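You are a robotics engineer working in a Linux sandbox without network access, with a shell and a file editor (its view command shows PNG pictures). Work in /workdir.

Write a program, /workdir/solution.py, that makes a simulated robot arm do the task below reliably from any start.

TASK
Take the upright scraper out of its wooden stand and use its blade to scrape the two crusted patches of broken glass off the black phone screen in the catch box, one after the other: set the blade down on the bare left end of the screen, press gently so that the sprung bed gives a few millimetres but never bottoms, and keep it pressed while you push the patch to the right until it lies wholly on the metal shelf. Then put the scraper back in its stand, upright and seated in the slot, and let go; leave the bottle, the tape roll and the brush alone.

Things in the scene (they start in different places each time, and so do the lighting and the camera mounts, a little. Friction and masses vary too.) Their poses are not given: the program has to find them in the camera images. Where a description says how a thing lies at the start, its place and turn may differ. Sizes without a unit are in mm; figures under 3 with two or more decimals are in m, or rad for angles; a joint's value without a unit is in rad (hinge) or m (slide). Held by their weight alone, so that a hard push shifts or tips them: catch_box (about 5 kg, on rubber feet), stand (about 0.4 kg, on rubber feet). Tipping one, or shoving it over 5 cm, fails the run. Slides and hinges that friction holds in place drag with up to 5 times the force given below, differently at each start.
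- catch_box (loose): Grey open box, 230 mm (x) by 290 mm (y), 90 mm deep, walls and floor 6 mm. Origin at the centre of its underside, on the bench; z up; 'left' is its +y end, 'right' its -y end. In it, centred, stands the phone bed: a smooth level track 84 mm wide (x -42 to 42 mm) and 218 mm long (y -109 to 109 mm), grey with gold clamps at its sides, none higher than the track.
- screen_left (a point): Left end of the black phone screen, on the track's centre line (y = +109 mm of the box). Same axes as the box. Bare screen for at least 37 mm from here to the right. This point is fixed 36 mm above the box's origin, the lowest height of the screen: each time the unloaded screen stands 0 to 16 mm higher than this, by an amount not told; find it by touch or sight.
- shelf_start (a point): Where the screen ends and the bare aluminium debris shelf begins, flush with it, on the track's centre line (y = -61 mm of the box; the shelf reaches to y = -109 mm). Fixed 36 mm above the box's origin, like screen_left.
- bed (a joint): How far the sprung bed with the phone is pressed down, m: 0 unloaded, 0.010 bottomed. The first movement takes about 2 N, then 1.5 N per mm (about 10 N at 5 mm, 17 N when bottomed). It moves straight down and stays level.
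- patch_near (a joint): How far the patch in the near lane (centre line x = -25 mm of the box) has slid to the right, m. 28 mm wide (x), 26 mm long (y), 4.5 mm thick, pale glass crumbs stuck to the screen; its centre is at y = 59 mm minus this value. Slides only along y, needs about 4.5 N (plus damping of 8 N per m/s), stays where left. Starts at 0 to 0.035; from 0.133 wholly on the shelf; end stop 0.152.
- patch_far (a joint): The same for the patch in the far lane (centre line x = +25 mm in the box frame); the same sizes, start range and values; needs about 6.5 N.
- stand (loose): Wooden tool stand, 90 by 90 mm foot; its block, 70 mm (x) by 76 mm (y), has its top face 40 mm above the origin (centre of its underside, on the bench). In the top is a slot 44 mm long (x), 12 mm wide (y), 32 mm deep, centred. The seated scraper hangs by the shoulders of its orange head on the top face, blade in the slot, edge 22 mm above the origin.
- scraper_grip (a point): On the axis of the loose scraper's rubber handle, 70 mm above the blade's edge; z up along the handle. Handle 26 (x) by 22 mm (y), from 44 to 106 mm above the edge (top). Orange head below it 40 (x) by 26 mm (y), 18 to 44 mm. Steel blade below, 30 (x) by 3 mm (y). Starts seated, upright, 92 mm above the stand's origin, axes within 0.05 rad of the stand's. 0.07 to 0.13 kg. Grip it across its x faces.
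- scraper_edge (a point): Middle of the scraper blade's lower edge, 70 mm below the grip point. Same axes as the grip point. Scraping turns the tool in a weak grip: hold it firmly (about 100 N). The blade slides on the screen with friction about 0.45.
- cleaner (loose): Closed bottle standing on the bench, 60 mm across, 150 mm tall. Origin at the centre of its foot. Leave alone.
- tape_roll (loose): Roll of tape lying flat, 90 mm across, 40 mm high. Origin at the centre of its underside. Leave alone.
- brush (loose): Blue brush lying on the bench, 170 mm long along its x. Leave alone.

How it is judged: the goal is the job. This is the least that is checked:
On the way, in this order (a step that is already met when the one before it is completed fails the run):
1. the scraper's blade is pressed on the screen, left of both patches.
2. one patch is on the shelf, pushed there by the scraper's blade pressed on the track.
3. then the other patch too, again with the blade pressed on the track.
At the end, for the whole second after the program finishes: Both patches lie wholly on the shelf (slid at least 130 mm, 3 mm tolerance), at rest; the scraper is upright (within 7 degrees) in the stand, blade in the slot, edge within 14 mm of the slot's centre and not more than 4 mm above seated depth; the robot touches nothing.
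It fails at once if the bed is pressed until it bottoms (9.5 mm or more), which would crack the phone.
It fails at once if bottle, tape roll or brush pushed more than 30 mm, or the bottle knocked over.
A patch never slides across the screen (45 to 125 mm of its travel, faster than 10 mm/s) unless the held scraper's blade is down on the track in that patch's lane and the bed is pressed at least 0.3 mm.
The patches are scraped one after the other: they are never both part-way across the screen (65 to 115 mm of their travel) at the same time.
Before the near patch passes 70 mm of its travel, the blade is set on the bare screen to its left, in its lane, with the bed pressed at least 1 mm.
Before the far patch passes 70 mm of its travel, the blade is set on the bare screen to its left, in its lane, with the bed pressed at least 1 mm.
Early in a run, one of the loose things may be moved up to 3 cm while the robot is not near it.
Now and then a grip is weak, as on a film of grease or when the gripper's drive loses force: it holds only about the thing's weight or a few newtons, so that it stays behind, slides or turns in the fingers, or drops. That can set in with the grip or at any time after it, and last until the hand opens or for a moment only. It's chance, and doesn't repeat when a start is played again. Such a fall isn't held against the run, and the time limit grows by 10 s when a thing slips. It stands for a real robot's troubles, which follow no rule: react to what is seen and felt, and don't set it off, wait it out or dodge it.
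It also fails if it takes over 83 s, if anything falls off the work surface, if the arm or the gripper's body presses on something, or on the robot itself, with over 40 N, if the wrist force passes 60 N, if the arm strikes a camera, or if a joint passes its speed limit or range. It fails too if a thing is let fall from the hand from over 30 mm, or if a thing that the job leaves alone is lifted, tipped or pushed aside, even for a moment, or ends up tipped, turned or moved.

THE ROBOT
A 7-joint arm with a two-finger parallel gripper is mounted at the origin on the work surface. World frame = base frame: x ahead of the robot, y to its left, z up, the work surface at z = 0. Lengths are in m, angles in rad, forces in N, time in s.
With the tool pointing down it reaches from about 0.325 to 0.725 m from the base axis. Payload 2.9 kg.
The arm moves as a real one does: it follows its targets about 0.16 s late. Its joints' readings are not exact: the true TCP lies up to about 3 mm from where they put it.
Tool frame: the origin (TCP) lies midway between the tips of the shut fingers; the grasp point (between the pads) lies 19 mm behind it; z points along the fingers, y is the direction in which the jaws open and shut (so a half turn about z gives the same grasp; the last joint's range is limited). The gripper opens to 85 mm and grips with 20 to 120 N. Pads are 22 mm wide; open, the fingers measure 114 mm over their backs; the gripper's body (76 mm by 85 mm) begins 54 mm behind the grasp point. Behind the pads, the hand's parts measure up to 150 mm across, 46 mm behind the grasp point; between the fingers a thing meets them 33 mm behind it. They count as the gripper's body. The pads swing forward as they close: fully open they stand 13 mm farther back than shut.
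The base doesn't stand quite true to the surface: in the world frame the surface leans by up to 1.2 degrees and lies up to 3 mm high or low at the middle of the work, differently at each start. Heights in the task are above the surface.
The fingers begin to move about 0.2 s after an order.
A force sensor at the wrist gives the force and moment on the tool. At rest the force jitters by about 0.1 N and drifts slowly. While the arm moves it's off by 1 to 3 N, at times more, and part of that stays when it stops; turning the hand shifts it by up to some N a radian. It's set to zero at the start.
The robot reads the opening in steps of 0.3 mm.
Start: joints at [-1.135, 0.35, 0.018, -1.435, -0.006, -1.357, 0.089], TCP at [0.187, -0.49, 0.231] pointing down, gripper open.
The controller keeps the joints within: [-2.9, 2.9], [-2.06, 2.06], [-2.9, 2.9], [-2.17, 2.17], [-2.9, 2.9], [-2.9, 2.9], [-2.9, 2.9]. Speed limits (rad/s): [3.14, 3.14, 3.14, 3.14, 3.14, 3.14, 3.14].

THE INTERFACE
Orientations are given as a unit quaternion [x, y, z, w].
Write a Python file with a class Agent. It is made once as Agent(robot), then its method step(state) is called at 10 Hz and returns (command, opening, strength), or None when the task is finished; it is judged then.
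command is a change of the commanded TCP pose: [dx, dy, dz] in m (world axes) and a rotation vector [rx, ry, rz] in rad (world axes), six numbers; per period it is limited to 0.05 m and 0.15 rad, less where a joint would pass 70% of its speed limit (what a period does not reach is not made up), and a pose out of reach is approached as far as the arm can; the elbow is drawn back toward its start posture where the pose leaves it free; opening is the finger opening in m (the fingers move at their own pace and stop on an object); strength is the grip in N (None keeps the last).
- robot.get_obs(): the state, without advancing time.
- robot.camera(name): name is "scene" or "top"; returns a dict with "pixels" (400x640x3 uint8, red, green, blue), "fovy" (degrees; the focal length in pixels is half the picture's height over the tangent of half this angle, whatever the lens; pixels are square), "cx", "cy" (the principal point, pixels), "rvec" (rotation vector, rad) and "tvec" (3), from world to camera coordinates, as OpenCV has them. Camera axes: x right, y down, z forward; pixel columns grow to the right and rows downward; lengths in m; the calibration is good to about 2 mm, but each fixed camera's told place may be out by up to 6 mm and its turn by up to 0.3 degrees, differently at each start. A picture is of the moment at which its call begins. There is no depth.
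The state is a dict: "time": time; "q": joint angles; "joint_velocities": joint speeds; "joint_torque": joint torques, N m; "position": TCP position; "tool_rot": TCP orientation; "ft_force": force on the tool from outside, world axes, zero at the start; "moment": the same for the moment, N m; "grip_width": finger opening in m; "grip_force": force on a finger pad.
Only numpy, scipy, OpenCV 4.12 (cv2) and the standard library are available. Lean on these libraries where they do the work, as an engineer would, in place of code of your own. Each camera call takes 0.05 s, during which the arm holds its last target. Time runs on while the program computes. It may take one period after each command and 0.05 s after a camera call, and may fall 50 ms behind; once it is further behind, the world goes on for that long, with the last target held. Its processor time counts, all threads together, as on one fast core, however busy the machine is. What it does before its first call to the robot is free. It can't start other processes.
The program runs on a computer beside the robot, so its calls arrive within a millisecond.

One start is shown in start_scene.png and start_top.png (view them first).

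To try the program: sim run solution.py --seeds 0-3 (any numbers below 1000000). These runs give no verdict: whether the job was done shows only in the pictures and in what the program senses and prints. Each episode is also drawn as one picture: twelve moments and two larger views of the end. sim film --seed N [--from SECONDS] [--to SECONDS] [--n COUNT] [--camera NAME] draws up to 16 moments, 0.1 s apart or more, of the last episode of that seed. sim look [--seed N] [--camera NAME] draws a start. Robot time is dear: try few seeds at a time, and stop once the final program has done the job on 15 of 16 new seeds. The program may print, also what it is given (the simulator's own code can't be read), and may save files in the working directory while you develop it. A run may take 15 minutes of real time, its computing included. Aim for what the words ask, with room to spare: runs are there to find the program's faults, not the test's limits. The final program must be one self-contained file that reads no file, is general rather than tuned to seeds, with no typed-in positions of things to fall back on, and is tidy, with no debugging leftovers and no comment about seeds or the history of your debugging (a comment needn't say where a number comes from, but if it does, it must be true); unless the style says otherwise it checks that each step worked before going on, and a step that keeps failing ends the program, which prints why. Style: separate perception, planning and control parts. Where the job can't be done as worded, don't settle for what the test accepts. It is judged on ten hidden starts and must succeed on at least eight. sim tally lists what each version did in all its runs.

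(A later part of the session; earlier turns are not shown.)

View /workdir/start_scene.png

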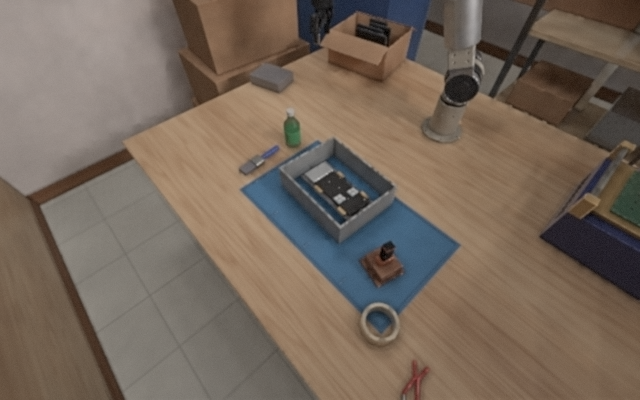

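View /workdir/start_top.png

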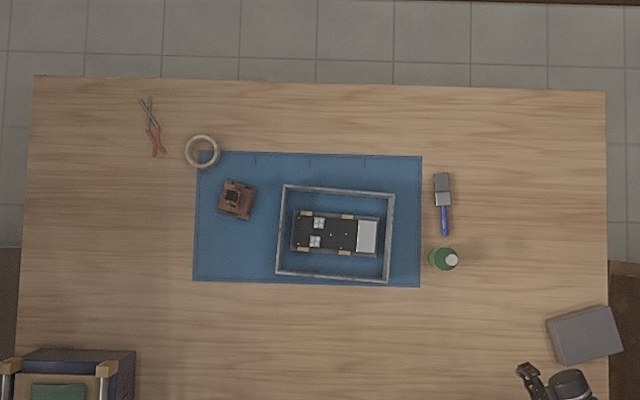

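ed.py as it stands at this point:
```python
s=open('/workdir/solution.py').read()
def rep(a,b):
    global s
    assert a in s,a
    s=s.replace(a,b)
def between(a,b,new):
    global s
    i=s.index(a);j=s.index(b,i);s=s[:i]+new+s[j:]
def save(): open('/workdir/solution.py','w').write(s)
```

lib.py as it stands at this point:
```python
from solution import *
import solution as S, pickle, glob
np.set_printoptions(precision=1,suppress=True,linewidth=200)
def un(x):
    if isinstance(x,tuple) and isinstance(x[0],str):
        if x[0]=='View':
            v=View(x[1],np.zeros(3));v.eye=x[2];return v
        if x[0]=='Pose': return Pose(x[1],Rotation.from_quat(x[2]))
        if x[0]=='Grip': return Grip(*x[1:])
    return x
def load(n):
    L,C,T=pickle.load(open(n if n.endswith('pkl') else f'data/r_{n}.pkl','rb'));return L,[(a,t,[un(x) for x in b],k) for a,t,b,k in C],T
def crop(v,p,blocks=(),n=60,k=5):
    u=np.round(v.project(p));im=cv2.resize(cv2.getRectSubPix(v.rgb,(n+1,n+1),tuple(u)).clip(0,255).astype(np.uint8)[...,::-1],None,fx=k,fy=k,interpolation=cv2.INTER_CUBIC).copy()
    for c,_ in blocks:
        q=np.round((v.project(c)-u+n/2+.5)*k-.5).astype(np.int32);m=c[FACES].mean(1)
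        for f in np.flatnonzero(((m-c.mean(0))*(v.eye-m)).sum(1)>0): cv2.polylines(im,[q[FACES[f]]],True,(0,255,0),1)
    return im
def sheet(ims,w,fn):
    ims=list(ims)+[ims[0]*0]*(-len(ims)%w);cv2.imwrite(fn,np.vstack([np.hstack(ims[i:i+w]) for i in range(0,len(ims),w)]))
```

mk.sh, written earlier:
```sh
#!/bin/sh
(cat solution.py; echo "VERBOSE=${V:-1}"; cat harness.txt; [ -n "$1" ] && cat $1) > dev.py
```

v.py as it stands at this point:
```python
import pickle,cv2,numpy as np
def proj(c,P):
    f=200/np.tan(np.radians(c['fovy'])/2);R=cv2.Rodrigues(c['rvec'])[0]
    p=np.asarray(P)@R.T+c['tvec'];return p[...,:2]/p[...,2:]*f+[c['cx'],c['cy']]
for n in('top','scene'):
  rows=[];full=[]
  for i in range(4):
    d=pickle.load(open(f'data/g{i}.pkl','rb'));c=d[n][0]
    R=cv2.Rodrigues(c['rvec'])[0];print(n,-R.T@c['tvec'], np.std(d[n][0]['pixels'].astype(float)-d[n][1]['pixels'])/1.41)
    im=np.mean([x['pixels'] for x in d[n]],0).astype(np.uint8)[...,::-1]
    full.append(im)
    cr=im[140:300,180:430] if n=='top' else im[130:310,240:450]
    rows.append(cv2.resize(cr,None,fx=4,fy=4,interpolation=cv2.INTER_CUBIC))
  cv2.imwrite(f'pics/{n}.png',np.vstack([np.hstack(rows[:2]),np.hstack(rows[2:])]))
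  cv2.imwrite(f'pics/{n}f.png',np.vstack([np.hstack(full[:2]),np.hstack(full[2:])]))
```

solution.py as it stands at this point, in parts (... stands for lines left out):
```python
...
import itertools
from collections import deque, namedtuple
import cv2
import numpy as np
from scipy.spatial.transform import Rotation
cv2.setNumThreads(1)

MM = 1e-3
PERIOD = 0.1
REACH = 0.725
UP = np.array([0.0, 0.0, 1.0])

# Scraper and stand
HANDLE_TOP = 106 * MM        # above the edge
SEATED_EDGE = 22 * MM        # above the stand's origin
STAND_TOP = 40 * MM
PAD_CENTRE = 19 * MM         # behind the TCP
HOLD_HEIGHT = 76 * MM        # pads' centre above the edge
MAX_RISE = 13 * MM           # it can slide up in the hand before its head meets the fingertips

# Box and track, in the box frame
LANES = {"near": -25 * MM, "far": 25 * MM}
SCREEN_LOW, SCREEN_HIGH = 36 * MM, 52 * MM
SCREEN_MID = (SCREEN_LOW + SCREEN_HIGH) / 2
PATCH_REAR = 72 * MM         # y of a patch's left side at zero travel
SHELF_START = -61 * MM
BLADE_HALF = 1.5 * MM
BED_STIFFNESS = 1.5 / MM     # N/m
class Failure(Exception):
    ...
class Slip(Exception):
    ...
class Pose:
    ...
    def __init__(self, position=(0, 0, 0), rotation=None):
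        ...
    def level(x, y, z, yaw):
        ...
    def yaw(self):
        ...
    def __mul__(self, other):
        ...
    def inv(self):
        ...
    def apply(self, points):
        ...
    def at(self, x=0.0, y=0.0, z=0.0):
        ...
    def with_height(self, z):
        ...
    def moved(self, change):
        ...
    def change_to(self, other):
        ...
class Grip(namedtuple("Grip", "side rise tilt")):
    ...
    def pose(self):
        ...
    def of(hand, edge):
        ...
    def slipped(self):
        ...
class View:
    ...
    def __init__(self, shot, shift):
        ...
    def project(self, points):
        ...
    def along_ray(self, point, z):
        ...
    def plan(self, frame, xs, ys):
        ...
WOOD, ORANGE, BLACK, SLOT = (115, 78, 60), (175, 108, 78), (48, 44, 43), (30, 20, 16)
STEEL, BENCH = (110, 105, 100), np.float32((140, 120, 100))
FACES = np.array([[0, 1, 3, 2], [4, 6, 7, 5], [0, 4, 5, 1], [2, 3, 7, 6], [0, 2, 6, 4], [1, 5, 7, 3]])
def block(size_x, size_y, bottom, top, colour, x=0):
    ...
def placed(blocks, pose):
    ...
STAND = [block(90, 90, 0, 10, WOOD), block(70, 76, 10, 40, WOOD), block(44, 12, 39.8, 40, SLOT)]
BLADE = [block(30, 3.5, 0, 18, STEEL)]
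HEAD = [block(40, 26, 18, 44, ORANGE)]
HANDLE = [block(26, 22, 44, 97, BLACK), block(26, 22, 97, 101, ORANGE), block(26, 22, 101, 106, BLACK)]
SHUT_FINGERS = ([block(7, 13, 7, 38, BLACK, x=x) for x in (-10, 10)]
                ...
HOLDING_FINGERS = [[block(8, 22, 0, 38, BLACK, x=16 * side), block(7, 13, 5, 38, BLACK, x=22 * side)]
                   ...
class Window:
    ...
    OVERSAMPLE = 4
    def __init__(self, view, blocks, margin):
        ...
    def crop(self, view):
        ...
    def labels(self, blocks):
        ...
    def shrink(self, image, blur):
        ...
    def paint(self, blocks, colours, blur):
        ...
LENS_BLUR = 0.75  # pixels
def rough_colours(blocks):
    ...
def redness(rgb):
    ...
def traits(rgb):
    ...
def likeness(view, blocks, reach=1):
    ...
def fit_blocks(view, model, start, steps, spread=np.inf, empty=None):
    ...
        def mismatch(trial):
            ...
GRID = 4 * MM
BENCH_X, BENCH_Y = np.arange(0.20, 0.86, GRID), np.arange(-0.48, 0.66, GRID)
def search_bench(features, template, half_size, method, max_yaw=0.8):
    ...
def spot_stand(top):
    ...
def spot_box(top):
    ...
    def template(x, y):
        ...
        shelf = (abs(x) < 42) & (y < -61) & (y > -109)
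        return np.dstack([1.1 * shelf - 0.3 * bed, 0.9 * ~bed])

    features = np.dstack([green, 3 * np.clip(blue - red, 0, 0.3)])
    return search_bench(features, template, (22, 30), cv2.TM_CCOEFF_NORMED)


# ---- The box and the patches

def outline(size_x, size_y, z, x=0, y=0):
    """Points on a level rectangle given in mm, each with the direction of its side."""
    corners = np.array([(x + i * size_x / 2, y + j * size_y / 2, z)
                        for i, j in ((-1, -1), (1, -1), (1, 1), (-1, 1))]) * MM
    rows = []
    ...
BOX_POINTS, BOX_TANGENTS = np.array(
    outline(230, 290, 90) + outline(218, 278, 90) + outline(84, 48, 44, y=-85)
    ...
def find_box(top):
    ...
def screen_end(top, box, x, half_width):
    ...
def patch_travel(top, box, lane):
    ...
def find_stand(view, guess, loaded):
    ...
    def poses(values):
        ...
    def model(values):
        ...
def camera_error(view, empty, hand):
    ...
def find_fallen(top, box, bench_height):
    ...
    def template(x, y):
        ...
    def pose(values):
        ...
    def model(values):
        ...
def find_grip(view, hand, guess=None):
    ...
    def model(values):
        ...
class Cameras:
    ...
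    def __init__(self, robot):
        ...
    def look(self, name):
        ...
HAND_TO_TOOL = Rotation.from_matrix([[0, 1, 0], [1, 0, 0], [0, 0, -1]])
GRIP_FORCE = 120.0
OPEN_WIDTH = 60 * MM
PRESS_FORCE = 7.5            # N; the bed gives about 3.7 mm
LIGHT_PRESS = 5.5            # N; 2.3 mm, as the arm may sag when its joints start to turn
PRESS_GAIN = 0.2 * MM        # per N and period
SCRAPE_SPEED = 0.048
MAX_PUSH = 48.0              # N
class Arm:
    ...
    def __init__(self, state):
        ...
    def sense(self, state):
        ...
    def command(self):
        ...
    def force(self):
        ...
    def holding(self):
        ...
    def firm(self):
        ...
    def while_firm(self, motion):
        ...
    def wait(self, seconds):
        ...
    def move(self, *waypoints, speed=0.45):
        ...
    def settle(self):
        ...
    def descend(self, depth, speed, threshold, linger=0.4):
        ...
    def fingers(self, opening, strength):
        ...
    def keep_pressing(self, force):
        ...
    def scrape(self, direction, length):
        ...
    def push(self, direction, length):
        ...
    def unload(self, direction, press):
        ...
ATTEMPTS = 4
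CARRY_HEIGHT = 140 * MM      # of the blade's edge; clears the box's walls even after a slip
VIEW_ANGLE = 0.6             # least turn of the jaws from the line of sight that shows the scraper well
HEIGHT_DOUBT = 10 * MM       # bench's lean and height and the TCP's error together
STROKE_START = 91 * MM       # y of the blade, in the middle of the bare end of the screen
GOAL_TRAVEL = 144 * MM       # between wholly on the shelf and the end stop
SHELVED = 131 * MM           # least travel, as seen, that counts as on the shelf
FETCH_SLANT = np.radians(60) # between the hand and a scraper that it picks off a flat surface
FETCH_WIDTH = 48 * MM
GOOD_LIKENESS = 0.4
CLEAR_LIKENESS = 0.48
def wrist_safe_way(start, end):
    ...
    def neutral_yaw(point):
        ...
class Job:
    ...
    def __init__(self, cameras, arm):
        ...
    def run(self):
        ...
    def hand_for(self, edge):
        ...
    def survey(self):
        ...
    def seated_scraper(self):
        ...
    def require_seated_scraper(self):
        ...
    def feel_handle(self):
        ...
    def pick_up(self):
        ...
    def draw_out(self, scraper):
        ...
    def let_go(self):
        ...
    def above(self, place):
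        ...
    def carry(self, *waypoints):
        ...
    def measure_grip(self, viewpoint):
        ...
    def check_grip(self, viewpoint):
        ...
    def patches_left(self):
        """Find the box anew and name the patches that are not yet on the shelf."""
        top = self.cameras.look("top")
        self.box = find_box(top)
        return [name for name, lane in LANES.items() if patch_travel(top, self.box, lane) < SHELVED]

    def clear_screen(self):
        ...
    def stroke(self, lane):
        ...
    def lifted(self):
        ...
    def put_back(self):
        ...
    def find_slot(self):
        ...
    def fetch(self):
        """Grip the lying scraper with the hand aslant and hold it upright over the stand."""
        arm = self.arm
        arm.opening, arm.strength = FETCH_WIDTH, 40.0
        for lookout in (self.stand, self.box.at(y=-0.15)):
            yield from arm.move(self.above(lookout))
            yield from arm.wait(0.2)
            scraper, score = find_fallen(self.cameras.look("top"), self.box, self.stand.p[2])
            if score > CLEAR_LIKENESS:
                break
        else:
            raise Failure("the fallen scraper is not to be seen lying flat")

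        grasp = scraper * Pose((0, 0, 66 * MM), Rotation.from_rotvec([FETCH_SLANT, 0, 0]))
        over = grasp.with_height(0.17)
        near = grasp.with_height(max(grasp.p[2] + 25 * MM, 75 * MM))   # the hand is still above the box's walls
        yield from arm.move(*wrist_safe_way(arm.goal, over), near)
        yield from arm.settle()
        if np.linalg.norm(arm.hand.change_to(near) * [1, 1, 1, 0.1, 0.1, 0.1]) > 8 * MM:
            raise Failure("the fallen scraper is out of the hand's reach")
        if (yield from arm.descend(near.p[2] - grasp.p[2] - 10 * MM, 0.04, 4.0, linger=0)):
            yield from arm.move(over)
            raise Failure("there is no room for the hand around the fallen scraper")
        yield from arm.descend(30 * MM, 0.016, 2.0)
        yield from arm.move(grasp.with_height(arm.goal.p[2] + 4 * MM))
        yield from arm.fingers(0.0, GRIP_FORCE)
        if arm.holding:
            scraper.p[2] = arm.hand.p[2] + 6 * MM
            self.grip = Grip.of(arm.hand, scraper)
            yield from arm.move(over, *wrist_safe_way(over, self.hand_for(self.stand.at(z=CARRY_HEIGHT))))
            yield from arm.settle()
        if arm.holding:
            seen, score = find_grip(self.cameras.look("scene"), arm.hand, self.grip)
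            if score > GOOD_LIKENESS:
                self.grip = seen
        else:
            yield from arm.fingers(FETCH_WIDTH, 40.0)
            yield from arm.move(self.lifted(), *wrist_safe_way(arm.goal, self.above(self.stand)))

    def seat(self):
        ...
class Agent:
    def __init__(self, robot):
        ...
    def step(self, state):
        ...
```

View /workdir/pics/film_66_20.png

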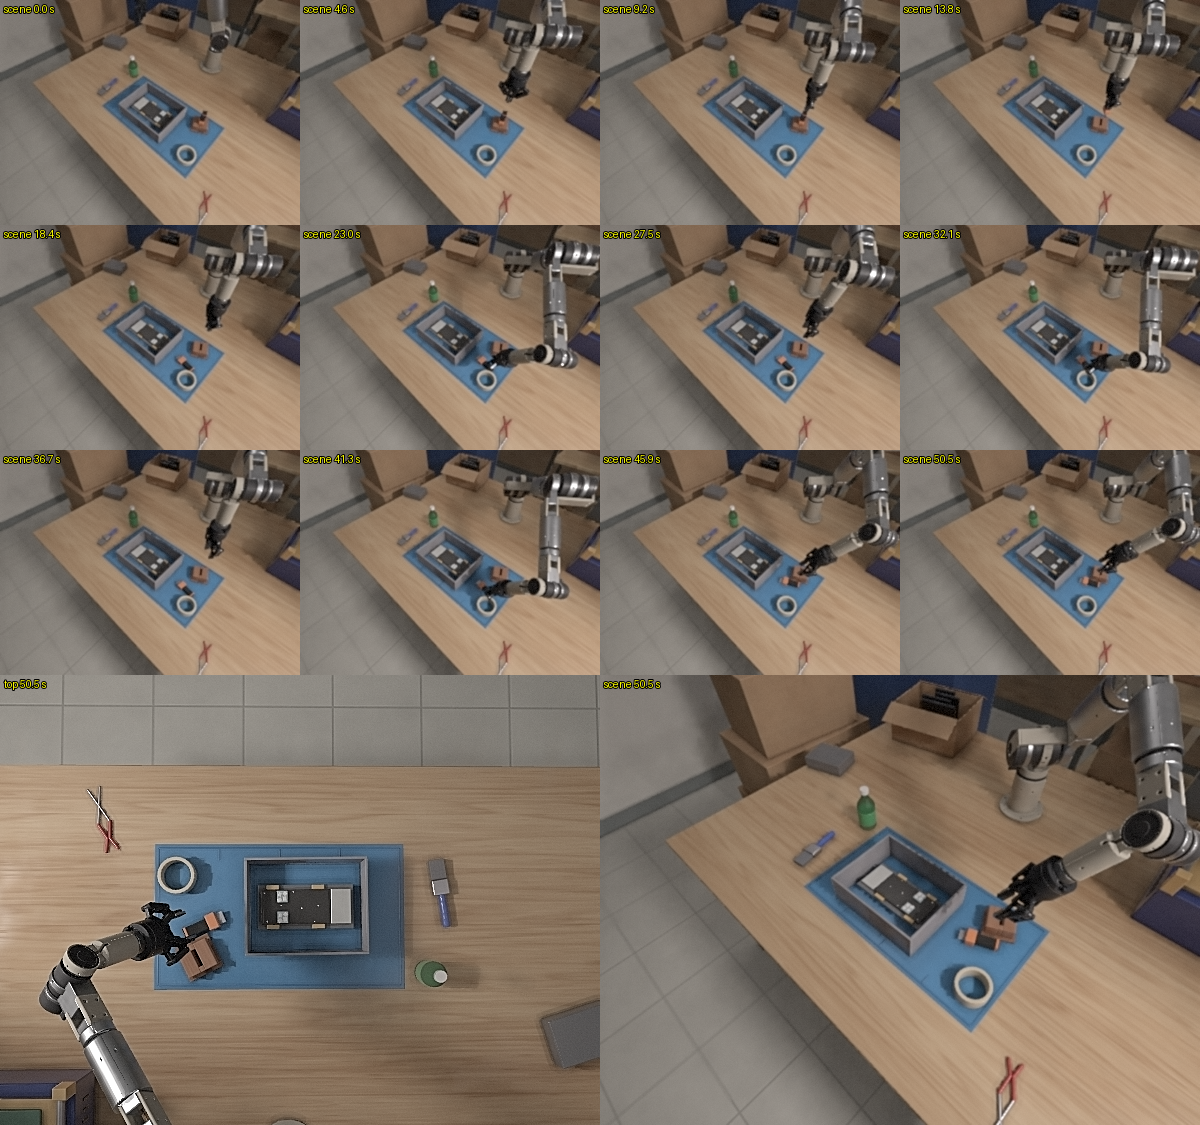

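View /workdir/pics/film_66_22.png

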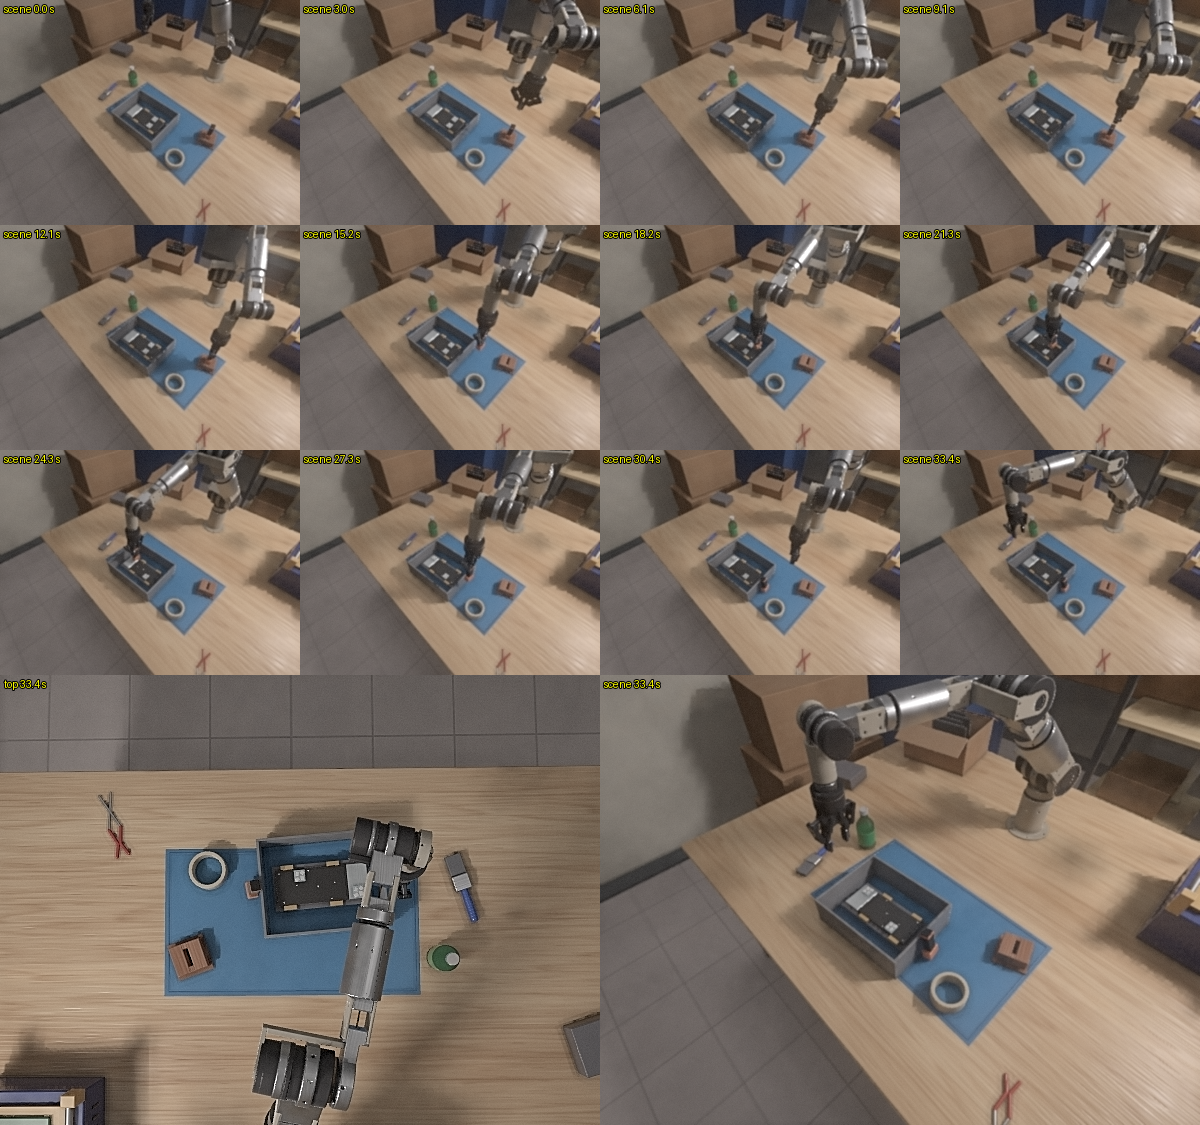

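```bash
cd /workdir; python3 - <<'E'
from ed import *
rep("# ---- The box and the patches",'''def spot_tape(top):
    """Centre (x, y) of the tape roll, a pale ring."""
    def template(x, y):
        radius = np.hypot(x, y)
        return (abs(radius - 40) < 4) - 0.5 * (abs(radius - 31) < 4) - 0.35 * (abs(radius - 50) < 4)

    brightness = np.log(top.plan(Pose(40 * MM * UP), BENCH_X, BENCH_Y).mean(2) + 15)
    return search_bench(brightness, template, (14, 14), cv2.TM_CCOEFF_NORMED, max_yaw=0)[:2]


# ---- The box and the patches''')
rep("""            scraper, score = find_fallen(self.cameras.look("top"), self.box, self.stand.p[2])
""","""            top = self.cameras.look("top")
            scraper, score = find_fallen(top, self.box, self.stand.p[2])
""")
between("        over = grasp.with_height","        yield from arm.move(grasp.with_height(arm.goal",'''        low_parts = grasp.apply([(x * MM, 0, z * MM) for x in (-60, 0, 60) for z in (0, 40, 80)])
        if np.linalg.norm(low_parts[:, :2] - spot_tape(top), axis=1).min() < TAPE_RADIUS + 12 * MM:
            raise Failure("the fallen scraper cannot be gripped without touching the tape roll")
        over = grasp.with_height(0.17)
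        near = grasp.with_height(max(grasp.p[2] + 25 * MM, 75 * MM))   # hand still above the box's walls
        yield from arm.move(*wrist_safe_way(arm.goal, over), near)
        yield from arm.settle()
        if np.linalg.norm(arm.hand.change_to(near) * [1, 1, 1, 0.1, 0.1, 0.1]) > 8 * MM:
            raise Failure("the fallen scraper is out of the hand's reach")
        if not (yield from arm.descend(near.p[2] - grasp.p[2] - 10 * MM, 0.04, 4.0, linger=0)):
            yield from arm.descend(35 * MM, 0.016, 2.0)
        if arm.hand.p[2] > grasp.p[2] + 6 * MM:
            yield from arm.move(over)
            raise Failure("there is no room for the hand around the fallen scraper")
''')
rep("# Box and track, in","TAPE_RADIUS = 45 * MM\n\n# Box and track, in")
s2=None
save()
E
sed -i -z 's/\n\nTAPE_RADIUS/\nTAPE_RADIUS/; s/# Scraper and stand/# Scraper, stand and tape roll/' solution.py
python3 - <<'E'
from lib import *
for i in range(16):
    d=pickle.load(open(f'data/g{i}.pkl','rb'));print(spot_tape(View(d['top'][0],np.zeros(3)))*1e3,end=' ')
for f in glob.glob('drops/*')+['data/r_758_834.pkl']: print(f,spot_tape(load(f)[1][-1][2][0])*1e3)
E
sed -i "s/'44_716':50/'44_716':62/; s/'918_29':17/'918_29':95/" inj3.txt; ./mk.sh inj3.txt; sim run dev.py --seeds 18,21,23 | grep -v "patch_travel\|find_box"
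```

```text
[716. 272.] [720. 220.] [740. 268.] [748. 200.] [748. 192.] [692. 232.] [684. 236.] [668. 232.] [736. 304.] [696. 220.] [652. 212.] [732. 228.] [736. 232.] [760. 216.] [716. 212.] [712. 268.] drops/r_744_102.pkl [688. 260.]
drops/r_44_716.pkl [788.  88.]
drops/r_171_632.pkl [756. 208.]
drops/r_768_110.pkl [696. 220.]
drops/r_158_920.pkl [684. 228.]
drops/r_918_29.pkl [736. 204.]
drops/r_758_834.pkl [672. 272.]
drops/r_753_109.pkl [724. 248.]
data/r_758_834.pkl [672. 272.]
seed 18: ran (80.14 s, 3.04 s of it while the program computed)
  peaks (forces smoothed over 0.04 s; joint_speed as a share of its limit): {'wrist_N': 14.48, 'joint_speed': 0.6}
  printed:
    the grip has weakened; seating the scraper to grip it anew
    the scraper has fallen; fetching it
    done: both patches are on the shelf and the scraper is back in its stand
    name 44_716 shifts {'scene': array([ 0.1, -1.3,  0.1]), 'top': array([ 3.1, -0.6, -0. ])}
      0.0 find_stand [651.2 298.    0. ] yaw 4.3 [646.6 296.   22. ] yaw 4.3 0.5851
      0.0 find_stand [649.7 300.8   0. ] yaw 2.7 [648.5 296.1  22. ] yaw 2.7 0.7489
      4.8 camera_error [ 0.1 -1.3  0.1]
      4.8 find_stand [650.  299.8   0. ] yaw 2.4 [648.9 295.   22. ] yaw 2.4 0.7435
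      8.2 descend -> True hand [649.3 295.5 129.8] F [-0.2  0.   2.3]
      8.9 find_stand [651.  299.9   1.8] yaw 2.6 [649.1 294.8  23.8] yaw 2.6 0.6824
     11.4 descend -> False hand [649.  295.1  80.4] F [ 0.1 -0.2 -0.1]
     14.3 find_grip Grip(-0.4,-3.2,0.9deg) 0.6074
     16.7 find_grip Grip(-0.1,-2.9,-0.7deg) 0.6339
     18.7 scrape: INJECT
     19.0 scrape: WEAK 0 z 116 tag descend
     21.2 find_stand [651.2 299.7   1.8] yaw 3.3 [646.9 298.9  23.8] yaw 3.3 0.2037
     21.5 find_fallen [519.4 120.5  57. ] yaw 168.8 0.5541
     26.6 descend -> False hand [508.   54.8  76.6] F [-0.2 -0.1 -0.3]
     27.6 descend -> True hand [507.2  54.7  55.3] F [-0.4 -0.4  2.3]
     33.2 find_grip Grip(6.7,-9.9,-57.8deg) 0.6878
     33.2 find_stand [651.7 298.4   1.8] yaw 3.2 [651.7 298.4  23.8] yaw 3.2 0.6566
     37.5 descend -> True hand [652.4 302.8  89. ] F [-0.4 -0.3  6.3]
     39.9 find_stand [651.  300.1   1.8] yaw 2.8 [652.7 295.8  23.8] yaw 2.8 0.6861
     39.9 find_stand [651.1 300.1   1.8] yaw 2.6 [653.  296.6  23.8] yaw 2.6 0.6699
     42.7 descend -> False hand [653.7 295.7  81.7] F [-0.2  0.2  0.1]
     46.1 find_grip Grip(-0.0,-4.6,1.5deg) 0.6283
     48.5 find_grip Grip(0.1,-4.6,2.3deg) 0.6954
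     51.8 descend -> True hand [516.3 118.  107. ] F [-0.8  0.2  3.5]
     57.4 scrape -> None maxFz 8.8 minFz 6.3 maxFxy 10.2 t 5.6
     59.6 find_grip Grip(0.0,-4.4,3.1deg) 0.6732
     62.6 descend -> True hand [565.7 104.4 108.5] F [-0.4  0.1  2.6]
     68.3 scrape -> None maxFz 9.4 minFz 6.5 maxFxy 12.9 t 5.7
     70.5 find_grip Grip(0.1,-4.6,3.0deg) 0.6840
     72.5 find_grip Grip(0.0,-4.5,1.5deg) 0.6164
     72.5 find_stand [651.6 298.6   1.8] yaw 3.7 [651.6 298.6  23.8] yaw 3.7 0.6498
     76.9 descend -> True hand [651.6 299.   81.7] F [-0.8  0.2  6.2]
     78.6 find_stand [651.  299.9   1.8] yaw 2.4 [652.8 299.5  23.8] yaw 2.4 0.6739
seed 21: ran (26.43 s, 1.03 s of it while the program computed)
  peaks (forces smoothed over 0.04 s; joint_speed as a share of its limit): {'wrist_N': 6.15, 'joint_speed': 0.41}
  printed:
    the grip has weakened; seating the scraper to grip it anew
    the scraper has fallen; fetching it
    giving up: there is no room for the hand around the fallen scraper
    name 744_102 shifts {'scene': array([ 4.8,  1.4, -3.4]), 'top': array([-3.1, -5.8,  0. ])}
      0.0 find_stand [584.4 365.8   0. ] yaw -21.6 [589.1 363.9  22. ] yaw -21.6 0.5004
      0.0 find_stand [575.7 357.6   0. ] yaw -22.9 [580.9 357.4  22. ] yaw -22.9 0.7083
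      4.5 camera_error [ 4.8  1.4 -3.4]
      4.5 find_stand [582.4 358.7   0. ] yaw -22.9 [587.7 358.8  22. ] yaw -22.9 0.7087
      8.6 descend -> True hand [589.8 360.1 125.1] F [-0.1 -0.6  3.3]
      9.3 find_stand [581.  358.7  -2.9] yaw -22.8 [584.5 358.5  19.1] yaw -22.8 0.6993
     12.0 descend -> False hand [584.7 358.5  75.7] F [-0.2  0.1  0.3]
     14.6 find_grip Grip(-0.4,2.9,-0.4deg) 0.5657
     16.4 scrape: INJECT
     16.7 scrape: WEAK 0 z 198 tag settle
     18.7 find_stand [558.  367.6  -2.9] yaw -22.3 [551.  370.8  19.1] yaw -22.3 0.2596
     19.0 find_fallen [608.2 102.3  10.1] yaw 166.4 0.6535
     24.2 descend -> True hand [593.1  37.7  44.8] F [-0.  -0.6  4.7]
seed 23: ran (83.77 s, 3.27 s of it while the program computed)
  peaks (forces smoothed over 0.04 s; joint_speed as a share of its limit): {'wrist_N': 16.33, 'joint_speed': 0.73}
  printed:
    the grip has weakened; seating the scraper to grip it anew
    the scraper has fallen; fetching it
    name 918_29 shifts {'scene': array([ 4.1, -1.5, -3.1]), 'top': array([ 2.1,  5.6, -0. ])}
      0.0 find_stand [526.1 278.7   0. ] yaw -15.9 [526.5 278.9  22. ] yaw -15.9 0.5132
      0.0 find_stand [522.6 285.8   0. ] yaw -17.1 [523.9 286.2  22. ] yaw -17.1 0.6935
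      4.2 camera_error [ 4.1 -1.5 -3.1]
      4.2 find_stand [528.7 284.8   0. ] yaw -17.3 [530.2 285.1  22. ] yaw -17.3 0.6902
      7.5 descend -> True hand [530.6 285.7 125.8] F [ 0.2 -0.1  2.2]
      8.2 find_stand [527.2 284.4  -2.2] yaw -17.5 [527.9 284.6  19.8] yaw -17.5 0.6838
     10.8 descend -> False hand [528.  284.9  77.2] F [-0.2  0.   0.3]
     13.3 find_grip Grip(-0.2,2.7,0.2deg) 0.5734
     15.3 find_grip Grip(-0.0,1.6,0.7deg) 0.5795
     19.7 descend -> True hand [578.8  87.   94. ] F [-0.  -0.3  2.1]
     21.5 scrape: INJECT
     21.8 scrape: WEAK 0 z 89 tag scrape
     25.0 find_stand [527.5 284.6  -2.2] yaw -16.9 [534.4 288.4  19.8] yaw -16.9 0.2702
     25.2 find_fallen [572.9  51.2  57. ] yaw 163.6 0.5599
     30.5 descend -> False hand [555.6 -12.2  77.3] F [0.4 0.3 0.3]
     32.5 descend -> True hand [554.5 -12.2  39.5] F [-1.5 -0.1  3. ]
     35.0 scrape: WEAK 99 z 189 tag 
     38.3 find_grip Grip(8.2,-11.1,-61.1deg) 0.5950
     38.3 find_stand [527.4 285.1  -2.2] yaw -17.2 [527.4 285.1  19.8] yaw -17.2 0.4667
     41.7 descend -> True hand [527.8 288.6  87.4] F [-0.6 -1.   3.6]
     44.1 find_stand [527.4 284.1  -2.2] yaw -16.8 [525.2 285.9  19.8] yaw -16.8 0.6914
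     44.1 find_stand [527.7 284.1  -2.2] yaw -16.9 [525.5 285.9  19.8] yaw -16.9 0.6940
     47.2 descend -> False hand [526.4 286.   77.9] F [ 0.2 -0.1  0.2]
     49.8 find_grip Grip(-0.3,1.8,-0.2deg) 0.5561
     52.2 find_grip Grip(-0.1,2.4,-0.9deg) 0.5974
     55.0 descend -> True hand [578.7  86.9  95. ] F [-0.5  0.1  2.5]
     60.9 scrape -> None maxFz 9.9 minFz 6.2 maxFxy 14.1 t 5.9
     63.2 find_grip Grip(-0.1,2.3,-0.7deg) 0.5948
     66.7 descend -> True hand [629.3  73.2  95. ] F [-0.6  0.2  3.2]
     72.5 scrape -> None maxFz 10.1 minFz 6.4 maxFxy 14.9 t 5.8
     74.9 find_grip Grip(-0.1,2.3,-0.7deg) 0.5838
     77.1 find_grip Grip(-0.2,2.1,-0.1deg) 0.5199
     77.1 find_stand [527.5 285.1  -2.2] yaw -17.2 [527.5 285.1  19.8] yaw -17.2 0.5093
     80.8 descend -> True hand [527.2 285.7  77.7] F [-0.9  0.1  7.5]
seed 18 drawn, picture: /workdir/pics/film_69_18.png
seed 21 drawn, picture: /workdir/pics/film_69_21.png
seed 23 drawn, picture: /workdir/pics/film_69_23.png
3 run
```

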